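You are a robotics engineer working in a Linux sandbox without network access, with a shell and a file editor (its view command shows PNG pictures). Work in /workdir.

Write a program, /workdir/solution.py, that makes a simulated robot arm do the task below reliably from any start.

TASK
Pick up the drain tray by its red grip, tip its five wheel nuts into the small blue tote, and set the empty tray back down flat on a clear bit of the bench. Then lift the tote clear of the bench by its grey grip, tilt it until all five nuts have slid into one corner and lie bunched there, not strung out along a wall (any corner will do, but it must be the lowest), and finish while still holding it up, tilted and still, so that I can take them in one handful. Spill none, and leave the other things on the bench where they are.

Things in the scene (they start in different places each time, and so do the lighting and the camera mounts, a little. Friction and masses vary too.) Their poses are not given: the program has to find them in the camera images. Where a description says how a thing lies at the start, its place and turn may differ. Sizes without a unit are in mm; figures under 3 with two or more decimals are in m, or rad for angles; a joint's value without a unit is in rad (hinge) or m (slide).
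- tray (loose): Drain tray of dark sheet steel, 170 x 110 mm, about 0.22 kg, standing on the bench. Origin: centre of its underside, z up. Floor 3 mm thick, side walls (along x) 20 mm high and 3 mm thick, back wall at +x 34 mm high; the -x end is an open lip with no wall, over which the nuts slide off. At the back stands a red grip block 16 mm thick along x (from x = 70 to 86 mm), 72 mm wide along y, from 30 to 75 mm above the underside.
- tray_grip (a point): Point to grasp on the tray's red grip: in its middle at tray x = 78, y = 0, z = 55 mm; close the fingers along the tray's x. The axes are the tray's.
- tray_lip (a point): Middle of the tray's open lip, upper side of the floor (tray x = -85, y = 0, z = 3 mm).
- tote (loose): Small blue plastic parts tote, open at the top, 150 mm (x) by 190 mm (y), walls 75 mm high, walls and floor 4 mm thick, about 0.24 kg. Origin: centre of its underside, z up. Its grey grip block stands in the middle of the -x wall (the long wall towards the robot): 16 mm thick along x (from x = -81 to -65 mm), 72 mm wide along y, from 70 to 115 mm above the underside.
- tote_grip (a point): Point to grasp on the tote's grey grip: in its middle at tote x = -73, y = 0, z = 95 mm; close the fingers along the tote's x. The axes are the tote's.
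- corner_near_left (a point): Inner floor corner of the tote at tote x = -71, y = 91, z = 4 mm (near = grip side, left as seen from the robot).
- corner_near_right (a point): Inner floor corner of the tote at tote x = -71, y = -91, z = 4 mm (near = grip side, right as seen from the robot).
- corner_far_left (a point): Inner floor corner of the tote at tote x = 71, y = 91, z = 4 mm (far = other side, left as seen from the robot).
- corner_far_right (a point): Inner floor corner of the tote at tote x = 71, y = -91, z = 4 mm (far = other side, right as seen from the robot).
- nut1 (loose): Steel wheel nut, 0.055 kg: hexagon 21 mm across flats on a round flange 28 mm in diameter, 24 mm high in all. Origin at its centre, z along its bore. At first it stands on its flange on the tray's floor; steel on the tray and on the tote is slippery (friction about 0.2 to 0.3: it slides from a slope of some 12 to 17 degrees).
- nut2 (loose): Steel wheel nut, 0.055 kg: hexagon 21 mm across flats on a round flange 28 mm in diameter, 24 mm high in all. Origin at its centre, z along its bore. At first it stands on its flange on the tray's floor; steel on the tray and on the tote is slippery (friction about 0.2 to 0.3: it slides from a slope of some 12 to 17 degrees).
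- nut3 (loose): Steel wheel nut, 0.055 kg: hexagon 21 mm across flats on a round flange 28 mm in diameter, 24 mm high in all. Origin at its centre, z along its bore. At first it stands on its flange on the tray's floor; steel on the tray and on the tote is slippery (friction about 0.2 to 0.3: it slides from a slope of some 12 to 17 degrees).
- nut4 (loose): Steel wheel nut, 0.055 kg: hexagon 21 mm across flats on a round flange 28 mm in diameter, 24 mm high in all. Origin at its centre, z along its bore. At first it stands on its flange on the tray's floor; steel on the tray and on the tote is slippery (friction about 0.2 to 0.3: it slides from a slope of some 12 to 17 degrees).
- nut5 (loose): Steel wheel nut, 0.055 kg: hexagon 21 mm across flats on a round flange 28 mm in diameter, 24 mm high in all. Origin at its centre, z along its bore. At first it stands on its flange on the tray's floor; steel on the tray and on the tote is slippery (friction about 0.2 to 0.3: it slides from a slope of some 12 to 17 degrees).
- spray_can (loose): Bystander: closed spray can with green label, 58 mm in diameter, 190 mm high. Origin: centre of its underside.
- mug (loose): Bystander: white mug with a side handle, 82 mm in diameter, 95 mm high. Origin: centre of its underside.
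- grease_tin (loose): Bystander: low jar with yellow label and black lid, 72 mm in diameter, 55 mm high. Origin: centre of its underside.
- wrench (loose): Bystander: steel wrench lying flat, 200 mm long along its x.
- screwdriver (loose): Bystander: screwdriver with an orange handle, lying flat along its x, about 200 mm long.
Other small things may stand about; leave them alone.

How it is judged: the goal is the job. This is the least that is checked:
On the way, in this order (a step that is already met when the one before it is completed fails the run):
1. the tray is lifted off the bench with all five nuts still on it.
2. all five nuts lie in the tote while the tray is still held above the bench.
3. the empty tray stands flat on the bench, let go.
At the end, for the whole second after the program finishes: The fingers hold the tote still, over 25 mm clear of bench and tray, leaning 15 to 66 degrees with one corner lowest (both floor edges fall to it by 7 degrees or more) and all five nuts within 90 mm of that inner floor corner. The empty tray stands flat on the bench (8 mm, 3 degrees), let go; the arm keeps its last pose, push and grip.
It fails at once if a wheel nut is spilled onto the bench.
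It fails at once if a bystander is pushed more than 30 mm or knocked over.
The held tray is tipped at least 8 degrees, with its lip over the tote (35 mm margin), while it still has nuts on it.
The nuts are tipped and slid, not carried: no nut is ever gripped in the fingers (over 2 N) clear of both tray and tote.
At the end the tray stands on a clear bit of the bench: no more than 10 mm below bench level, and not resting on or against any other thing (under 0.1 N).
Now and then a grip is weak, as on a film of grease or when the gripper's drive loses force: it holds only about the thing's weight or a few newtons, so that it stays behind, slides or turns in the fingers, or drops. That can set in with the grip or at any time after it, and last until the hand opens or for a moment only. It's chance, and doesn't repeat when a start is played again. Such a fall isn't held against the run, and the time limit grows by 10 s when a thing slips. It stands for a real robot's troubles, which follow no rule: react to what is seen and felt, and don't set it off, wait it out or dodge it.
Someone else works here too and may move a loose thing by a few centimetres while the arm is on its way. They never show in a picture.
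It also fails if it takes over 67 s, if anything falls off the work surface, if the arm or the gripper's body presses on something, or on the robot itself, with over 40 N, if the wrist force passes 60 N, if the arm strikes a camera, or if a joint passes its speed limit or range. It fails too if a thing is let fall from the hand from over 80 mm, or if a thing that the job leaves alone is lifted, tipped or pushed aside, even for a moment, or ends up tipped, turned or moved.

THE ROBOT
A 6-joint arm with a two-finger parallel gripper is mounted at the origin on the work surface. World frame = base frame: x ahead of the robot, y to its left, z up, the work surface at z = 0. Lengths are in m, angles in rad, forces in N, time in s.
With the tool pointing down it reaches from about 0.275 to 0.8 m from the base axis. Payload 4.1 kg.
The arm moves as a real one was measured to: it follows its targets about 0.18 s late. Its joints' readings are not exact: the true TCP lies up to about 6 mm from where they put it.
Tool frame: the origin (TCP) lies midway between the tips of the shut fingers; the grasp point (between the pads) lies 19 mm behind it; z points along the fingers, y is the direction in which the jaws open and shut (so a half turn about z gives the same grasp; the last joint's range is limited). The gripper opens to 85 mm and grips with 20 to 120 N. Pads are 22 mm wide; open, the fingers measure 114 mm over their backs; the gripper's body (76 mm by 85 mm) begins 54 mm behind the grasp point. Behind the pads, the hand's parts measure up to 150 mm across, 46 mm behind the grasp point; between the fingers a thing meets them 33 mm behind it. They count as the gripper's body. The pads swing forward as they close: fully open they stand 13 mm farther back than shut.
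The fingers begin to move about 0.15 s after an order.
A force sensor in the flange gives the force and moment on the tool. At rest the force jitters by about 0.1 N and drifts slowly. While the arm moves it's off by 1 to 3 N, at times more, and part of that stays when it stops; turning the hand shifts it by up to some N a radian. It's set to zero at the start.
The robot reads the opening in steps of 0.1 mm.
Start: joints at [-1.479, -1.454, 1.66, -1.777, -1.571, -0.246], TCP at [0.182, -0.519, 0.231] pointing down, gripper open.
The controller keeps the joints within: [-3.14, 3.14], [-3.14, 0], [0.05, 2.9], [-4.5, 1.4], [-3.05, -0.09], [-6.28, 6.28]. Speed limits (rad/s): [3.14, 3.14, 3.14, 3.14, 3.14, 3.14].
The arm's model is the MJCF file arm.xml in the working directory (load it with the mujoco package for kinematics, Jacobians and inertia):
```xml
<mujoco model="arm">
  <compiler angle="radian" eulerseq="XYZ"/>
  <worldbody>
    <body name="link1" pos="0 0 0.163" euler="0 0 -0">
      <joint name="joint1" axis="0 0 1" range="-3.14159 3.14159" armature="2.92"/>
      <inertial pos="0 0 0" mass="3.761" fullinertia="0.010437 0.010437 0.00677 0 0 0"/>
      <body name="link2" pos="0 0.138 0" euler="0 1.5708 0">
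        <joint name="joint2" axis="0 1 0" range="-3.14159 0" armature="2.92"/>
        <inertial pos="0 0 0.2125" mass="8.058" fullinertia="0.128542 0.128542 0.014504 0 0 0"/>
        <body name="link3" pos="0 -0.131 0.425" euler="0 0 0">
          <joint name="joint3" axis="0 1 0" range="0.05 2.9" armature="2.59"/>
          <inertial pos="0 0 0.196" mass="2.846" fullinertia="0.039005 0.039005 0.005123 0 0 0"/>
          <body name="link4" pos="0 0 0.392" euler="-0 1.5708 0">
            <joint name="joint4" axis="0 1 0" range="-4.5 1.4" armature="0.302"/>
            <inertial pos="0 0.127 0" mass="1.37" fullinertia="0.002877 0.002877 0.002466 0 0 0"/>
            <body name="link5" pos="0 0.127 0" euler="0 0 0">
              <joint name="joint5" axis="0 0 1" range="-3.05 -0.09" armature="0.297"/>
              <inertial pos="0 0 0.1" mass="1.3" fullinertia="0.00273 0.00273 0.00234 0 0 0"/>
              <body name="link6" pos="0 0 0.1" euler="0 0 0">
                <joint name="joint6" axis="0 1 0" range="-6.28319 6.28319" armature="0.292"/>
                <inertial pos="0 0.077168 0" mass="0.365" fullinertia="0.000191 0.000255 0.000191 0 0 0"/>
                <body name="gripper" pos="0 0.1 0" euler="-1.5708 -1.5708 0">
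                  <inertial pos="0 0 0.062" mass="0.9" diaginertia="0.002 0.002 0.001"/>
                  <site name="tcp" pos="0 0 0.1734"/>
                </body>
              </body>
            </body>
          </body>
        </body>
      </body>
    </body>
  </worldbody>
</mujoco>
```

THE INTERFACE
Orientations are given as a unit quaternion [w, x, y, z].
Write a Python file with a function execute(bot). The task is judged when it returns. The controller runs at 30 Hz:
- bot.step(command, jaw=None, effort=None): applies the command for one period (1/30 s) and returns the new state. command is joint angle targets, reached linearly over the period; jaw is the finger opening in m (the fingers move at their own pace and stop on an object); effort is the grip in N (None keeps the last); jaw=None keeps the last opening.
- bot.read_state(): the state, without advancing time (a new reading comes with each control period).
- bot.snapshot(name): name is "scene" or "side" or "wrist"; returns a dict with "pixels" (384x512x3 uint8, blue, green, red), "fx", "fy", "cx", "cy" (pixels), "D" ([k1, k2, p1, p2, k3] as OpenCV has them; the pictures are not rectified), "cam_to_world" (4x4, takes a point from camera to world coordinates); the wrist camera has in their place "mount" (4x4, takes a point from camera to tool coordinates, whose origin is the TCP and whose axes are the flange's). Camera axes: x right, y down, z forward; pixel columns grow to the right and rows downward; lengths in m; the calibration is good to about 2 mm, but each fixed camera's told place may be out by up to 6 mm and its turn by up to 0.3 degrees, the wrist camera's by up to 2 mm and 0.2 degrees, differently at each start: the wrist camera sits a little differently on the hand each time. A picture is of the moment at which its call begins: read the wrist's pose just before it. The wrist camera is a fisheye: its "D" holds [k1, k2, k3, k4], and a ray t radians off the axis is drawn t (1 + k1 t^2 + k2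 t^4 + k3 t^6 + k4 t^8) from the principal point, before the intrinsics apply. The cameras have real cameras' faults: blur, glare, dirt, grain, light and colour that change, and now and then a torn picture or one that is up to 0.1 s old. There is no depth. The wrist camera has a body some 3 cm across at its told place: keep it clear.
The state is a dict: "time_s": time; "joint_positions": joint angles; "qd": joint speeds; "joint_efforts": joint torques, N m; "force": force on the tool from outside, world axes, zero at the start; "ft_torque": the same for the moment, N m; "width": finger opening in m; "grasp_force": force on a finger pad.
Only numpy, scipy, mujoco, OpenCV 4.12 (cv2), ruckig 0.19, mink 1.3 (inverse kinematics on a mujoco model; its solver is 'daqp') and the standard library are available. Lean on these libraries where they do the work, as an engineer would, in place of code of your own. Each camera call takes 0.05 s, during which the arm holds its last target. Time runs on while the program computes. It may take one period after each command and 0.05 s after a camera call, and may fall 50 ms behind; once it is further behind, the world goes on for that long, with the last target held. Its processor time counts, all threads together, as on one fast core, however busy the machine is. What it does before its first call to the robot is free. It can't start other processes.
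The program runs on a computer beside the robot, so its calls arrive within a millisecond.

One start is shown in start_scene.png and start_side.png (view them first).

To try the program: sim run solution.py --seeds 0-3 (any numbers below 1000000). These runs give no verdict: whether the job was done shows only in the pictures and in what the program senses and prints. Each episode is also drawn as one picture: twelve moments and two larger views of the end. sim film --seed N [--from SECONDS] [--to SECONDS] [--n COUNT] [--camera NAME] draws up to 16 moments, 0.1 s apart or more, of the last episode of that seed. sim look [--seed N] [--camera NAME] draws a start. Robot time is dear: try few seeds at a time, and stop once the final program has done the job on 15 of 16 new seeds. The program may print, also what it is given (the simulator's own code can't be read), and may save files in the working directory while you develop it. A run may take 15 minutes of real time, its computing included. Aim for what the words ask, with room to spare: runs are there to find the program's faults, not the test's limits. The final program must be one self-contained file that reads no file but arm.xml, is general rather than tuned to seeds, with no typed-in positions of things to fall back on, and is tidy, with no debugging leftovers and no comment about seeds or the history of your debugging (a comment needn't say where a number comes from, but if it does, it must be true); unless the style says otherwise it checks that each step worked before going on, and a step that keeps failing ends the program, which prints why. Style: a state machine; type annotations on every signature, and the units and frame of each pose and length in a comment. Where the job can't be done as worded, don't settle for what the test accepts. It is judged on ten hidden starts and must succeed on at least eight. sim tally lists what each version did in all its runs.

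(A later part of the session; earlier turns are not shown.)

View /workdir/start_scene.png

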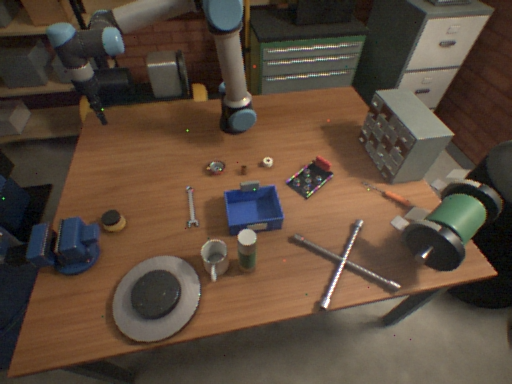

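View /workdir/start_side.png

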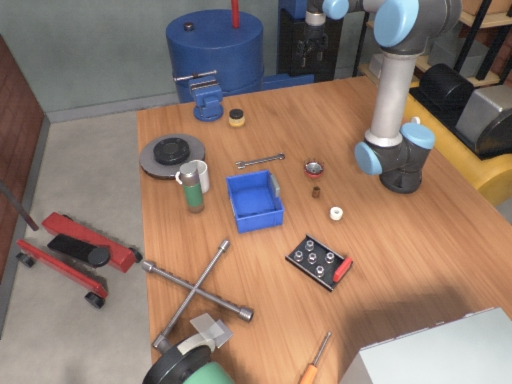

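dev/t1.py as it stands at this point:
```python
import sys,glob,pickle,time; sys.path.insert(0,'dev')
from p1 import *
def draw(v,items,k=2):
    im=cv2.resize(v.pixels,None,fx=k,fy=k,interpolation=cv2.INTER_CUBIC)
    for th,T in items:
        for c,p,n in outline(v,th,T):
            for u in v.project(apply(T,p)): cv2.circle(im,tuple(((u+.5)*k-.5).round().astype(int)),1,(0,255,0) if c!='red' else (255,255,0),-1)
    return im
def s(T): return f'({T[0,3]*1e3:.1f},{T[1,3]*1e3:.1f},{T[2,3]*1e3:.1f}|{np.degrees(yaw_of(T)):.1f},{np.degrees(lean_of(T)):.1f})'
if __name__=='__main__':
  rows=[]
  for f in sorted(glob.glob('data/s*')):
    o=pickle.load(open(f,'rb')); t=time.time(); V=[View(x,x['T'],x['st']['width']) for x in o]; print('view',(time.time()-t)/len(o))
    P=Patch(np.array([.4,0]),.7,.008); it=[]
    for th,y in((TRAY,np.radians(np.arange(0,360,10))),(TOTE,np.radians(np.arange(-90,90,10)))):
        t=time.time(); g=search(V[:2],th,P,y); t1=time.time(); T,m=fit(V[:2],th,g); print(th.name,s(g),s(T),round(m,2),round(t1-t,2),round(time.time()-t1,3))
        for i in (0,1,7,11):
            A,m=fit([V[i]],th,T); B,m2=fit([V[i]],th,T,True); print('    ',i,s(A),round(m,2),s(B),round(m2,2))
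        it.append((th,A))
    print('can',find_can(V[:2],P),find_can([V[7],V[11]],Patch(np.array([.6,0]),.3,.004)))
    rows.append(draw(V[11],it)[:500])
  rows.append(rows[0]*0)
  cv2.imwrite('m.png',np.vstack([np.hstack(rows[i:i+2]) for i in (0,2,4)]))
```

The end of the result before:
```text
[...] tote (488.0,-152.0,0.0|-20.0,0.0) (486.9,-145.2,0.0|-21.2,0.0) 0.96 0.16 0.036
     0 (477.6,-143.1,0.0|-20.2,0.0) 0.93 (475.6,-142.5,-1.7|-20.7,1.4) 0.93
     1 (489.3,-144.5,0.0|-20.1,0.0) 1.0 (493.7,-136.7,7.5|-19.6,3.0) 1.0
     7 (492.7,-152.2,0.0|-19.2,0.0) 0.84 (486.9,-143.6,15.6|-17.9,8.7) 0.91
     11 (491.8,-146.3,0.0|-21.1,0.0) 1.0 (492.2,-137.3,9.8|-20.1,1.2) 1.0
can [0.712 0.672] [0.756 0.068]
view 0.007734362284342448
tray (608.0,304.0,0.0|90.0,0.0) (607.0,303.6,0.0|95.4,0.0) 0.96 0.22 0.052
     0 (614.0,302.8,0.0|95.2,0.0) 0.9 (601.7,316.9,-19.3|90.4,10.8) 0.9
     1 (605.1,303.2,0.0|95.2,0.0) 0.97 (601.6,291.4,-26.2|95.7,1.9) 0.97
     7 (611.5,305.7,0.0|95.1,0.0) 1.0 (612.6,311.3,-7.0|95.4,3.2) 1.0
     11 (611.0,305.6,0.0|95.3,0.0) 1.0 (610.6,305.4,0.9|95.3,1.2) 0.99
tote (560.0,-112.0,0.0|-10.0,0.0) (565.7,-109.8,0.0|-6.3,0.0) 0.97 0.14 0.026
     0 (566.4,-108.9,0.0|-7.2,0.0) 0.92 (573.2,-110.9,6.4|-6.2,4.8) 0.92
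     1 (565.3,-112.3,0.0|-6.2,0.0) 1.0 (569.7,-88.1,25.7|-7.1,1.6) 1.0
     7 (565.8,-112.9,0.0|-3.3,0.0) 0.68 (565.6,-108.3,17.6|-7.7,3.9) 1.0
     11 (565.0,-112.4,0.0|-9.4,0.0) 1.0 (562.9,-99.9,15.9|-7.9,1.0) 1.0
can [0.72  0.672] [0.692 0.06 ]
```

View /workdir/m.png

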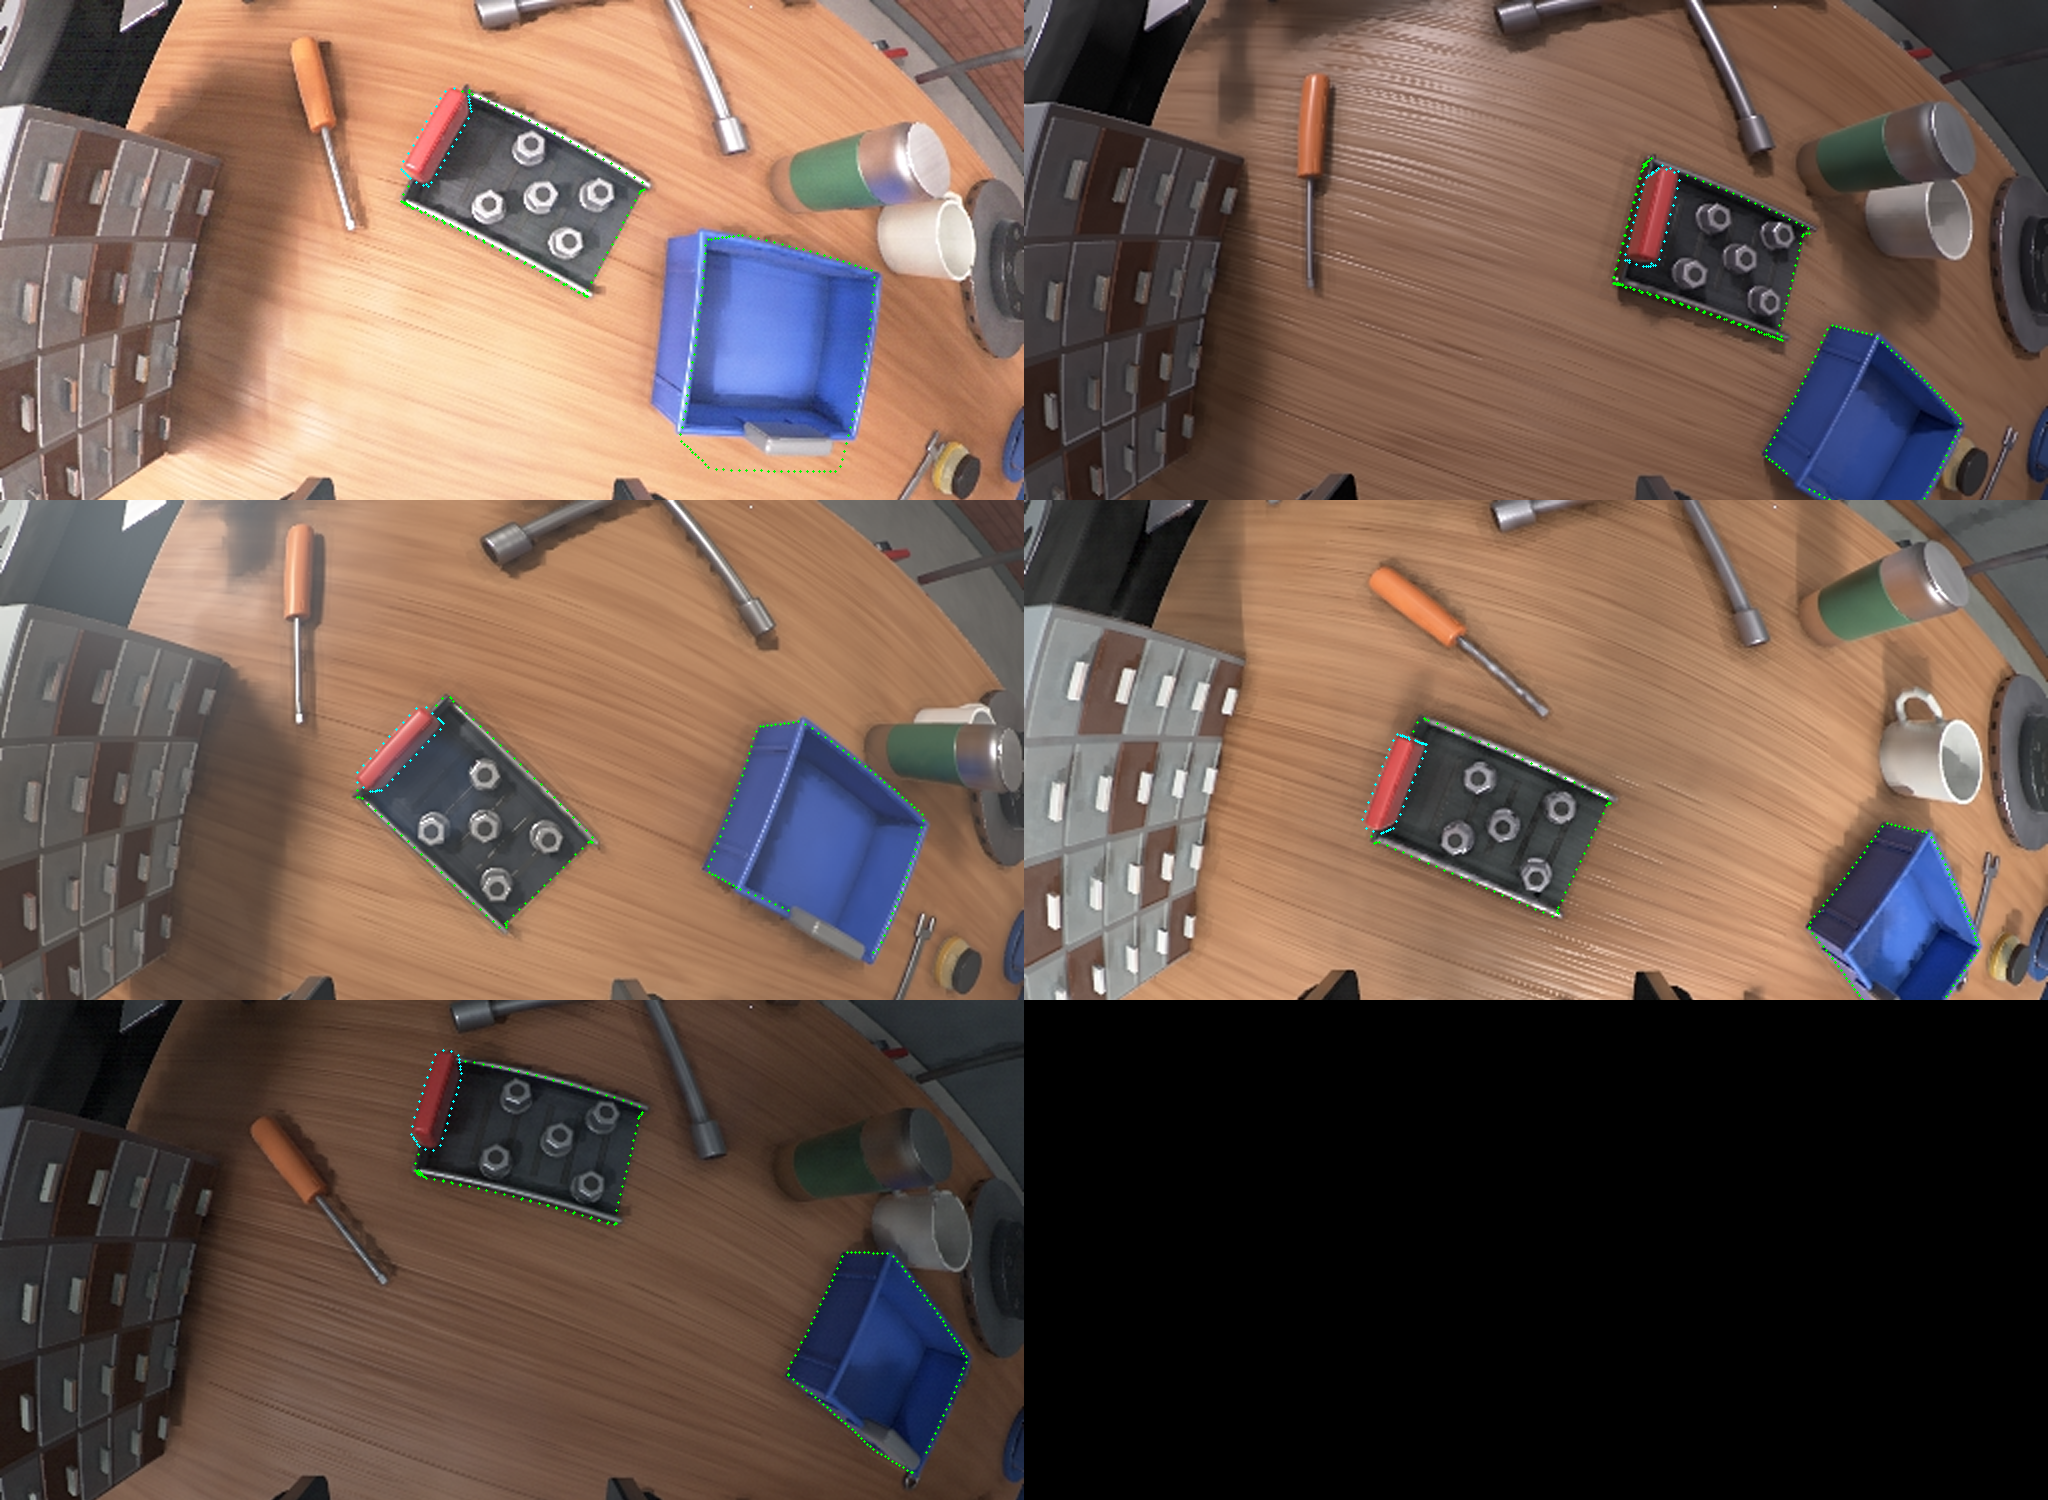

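```bash
cd /workdir; cat > dev/t2.py <<'E'
from t1 import *
D=[]
for f in sorted(glob.glob('data/s*')):
    o=pickle.load(open(f,'rb')); V=[View(x,x['T'],x['st']['width']) for x in o]
    g=search([V[7],V[11]],TOTE,Patch(np.array([.5,0]),.3,.005),np.radians(np.arange(-40,41,5))); D.append((V,g))
for r in (0,2,3,4):
  for b in (0,1):
    th=Thing('t',boxes_mm((-75-b,75+b,-95-b,95+b,0,75),(-81,-65,-36,36,70,115),(-75-r,75+r,-95-r,95+r,70,75.5)),('blue','grey','blue'),TOTE.grip,TOTE.slices)
    print(r,b,[s(fit([V[7]],th,g,True)[0]).split(',',2)[2] for V,g in D],[s(fit([V[7],V[11]],th,g,True)[0]).split(',',2)[2] for V,g in D])
V,g=D[0]
cv2.imwrite('m.png',np.hstack([cv2.resize(D[0][0][7].pixels[50:210,140:320],None,fx=5,fy=5,interpolation=cv2.INTER_CUBIC),cv2.resize(D[1][0][11].pixels[60:220,290:470],None,fx=5,fy=5,interpolation=cv2.INTER_CUBIC)]))
E
cd /workdir; PYTHONPATH=dev python dev/t2.py
```

View /workdir/m.png

```text
Traceback (most recent call last):
  File "/workdir/dev/t2.py", line 1, in <module>
    from t1 import *
  File "/workdir/dev/t1.py", line 2, in <module>
    from p1 import *
  File "/workdir/dev/p1.py", line 14, in <module>
    import cv2
ModuleNotFoundError: No module named 'cv2'
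```

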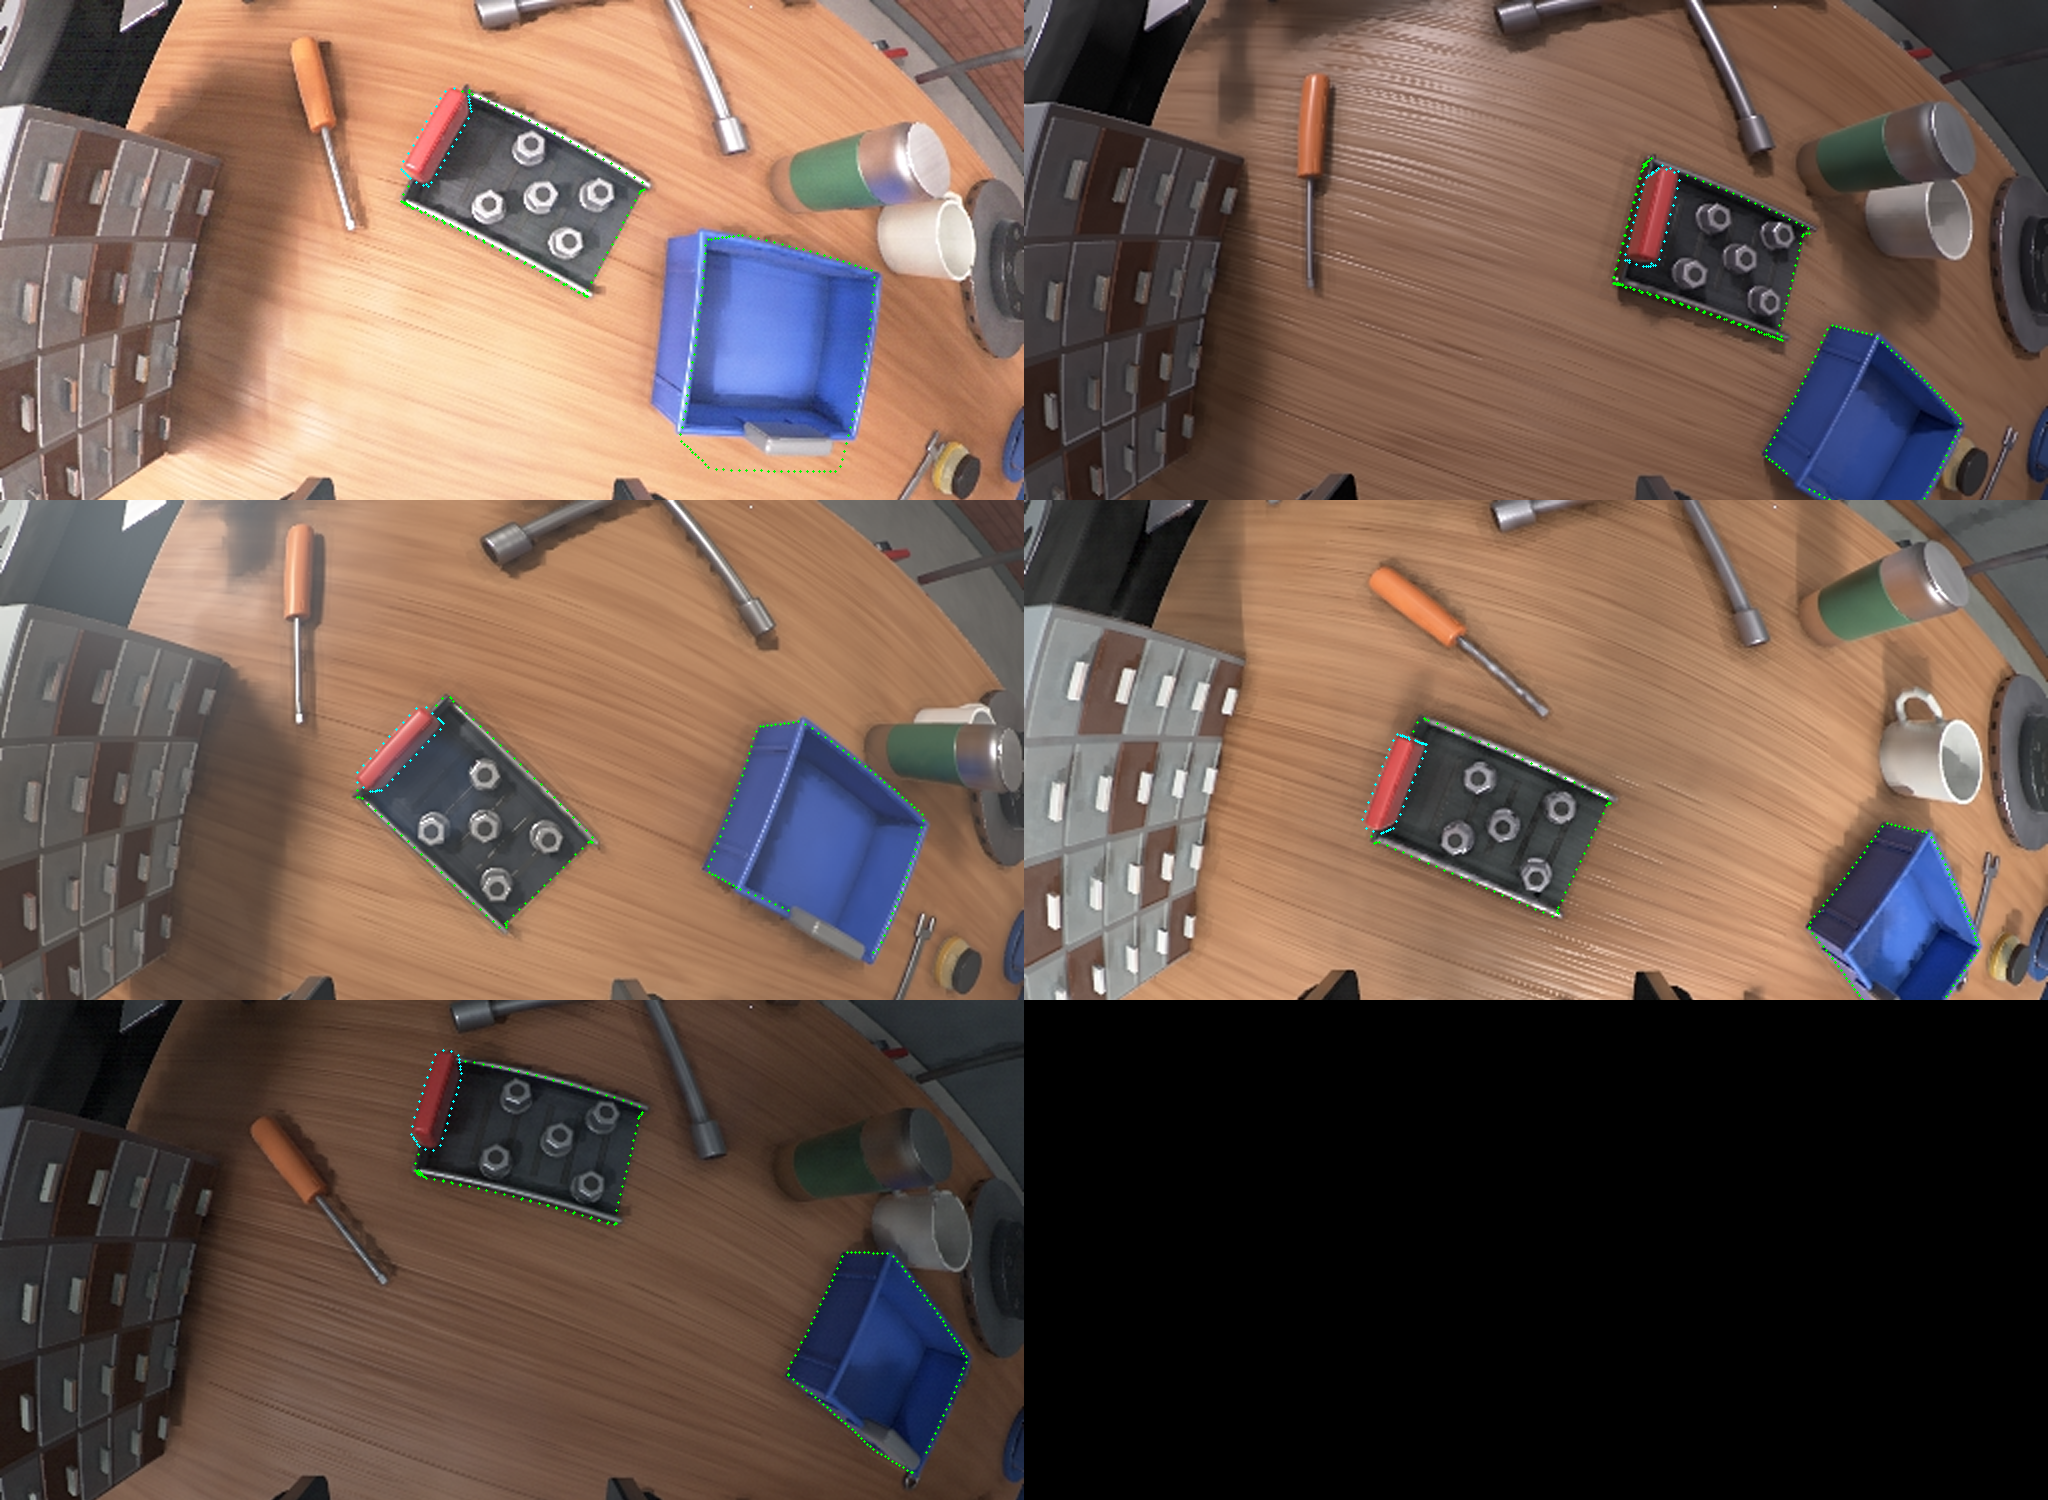

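```bash
cd /workdir; python dev/t2.py
```

View /workdir/m.png

```text
0 0 ['16.6|16.1,2.6)', '18.6|-7.7,3.3)', '17.2|-2.4,0.8)', '7.8|-18.2,9.8)', '17.9|-7.8,3.5)'] ['12.5|16.6,5.2)', '11.7|-7.0,2.4)', '13.9|-1.9,2.7)', '5.2|-20.1,0.1)', '14.7|-7.7,1.1)']
0 1 ['14.6|16.1,2.5)', '16.2|-7.7,3.5)', '15.3|-2.4,0.7)', '5.0|-18.2,9.8)', '15.1|-7.6,3.2)'] ['10.9|16.6,4.5)', '10.4|-7.0,1.9)', '12.0|-2.0,2.4)', '3.8|-20.1,0.1)', '12.2|-7.5,1.2)']
2 0 ['8.7|16.1,2.3)', '12.8|-7.7,1.1)', '9.6|-2.4,0.6)', '3.0|-18.7,6.4)', '13.3|-7.9,1.4)'] ['7.1|16.1,2.2)', '7.8|-7.5,0.9)', '7.5|-2.1,0.8)', '1.5|-21.1,1.5)', '10.6|-8.0,0.9)']
2 1 ['10.8|16.1,2.3)', '13.1|-7.7,2.1)', '11.7|-2.4,0.6)', '2.7|-18.3,8.9)', '12.8|-7.9,2.8)'] ['8.2|16.3,3.2)', '8.4|-7.5,1.3)', '9.2|-2.1,1.6)', '2.6|-20.3,0.2)', '10.3|-7.9,1.4)']
3 0 ['4.9|16.1,2.1)', '8.2|-7.7,0.9)', '5.9|-2.4,0.8)', '12.5|-18.8,10.4)', '9.4|-7.9,0.9)'] ['4.0|16.1,1.5)', '5.2|-7.5,0.8)', '4.6|-2.2,0.7)', '-1.4|-21.1,1.8)', '7.9|-8.0,0.3)']
3 1 ['4.9|16.1,2.1)', '9.0|-7.8,1.5)', '5.9|-2.4,0.8)', '-0.7|-18.8,6.2)', '9.8|-7.9,1.2)'] ['4.4|16.1,1.2)', '5.7|-7.6,1.1)', '5.1|-2.2,0.8)', '0.3|-20.6,0.9)', '8.1|-8.0,1.1)']
4 0 ['1.1|16.1,2.0)', '4.4|-7.7,1.1)', '2.3|-2.4,1.0)', '10.2|-19.9,11.1)', '6.2|-7.9,0.4)'] ['1.3|16.1,1.1)', '3.0|-7.7,0.9)', '2.2|-2.2,0.8)', '-2.5|-21.0,1.6)', '5.5|-8.1,0.3)']
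4 1 ['1.1|16.1,2.0)', '4.4|-7.7,1.1)', '2.3|-2.4,1.0)', '9.0|-19.1,10.4)', '5.7|-7.9,0.8)'] ['1.3|16.1,1.2)', '3.2|-7.7,0.9)', '2.5|-2.3,0.7)', '-3.5|-20.7,1.3)', '5.5|-8.0,0.5)']
```

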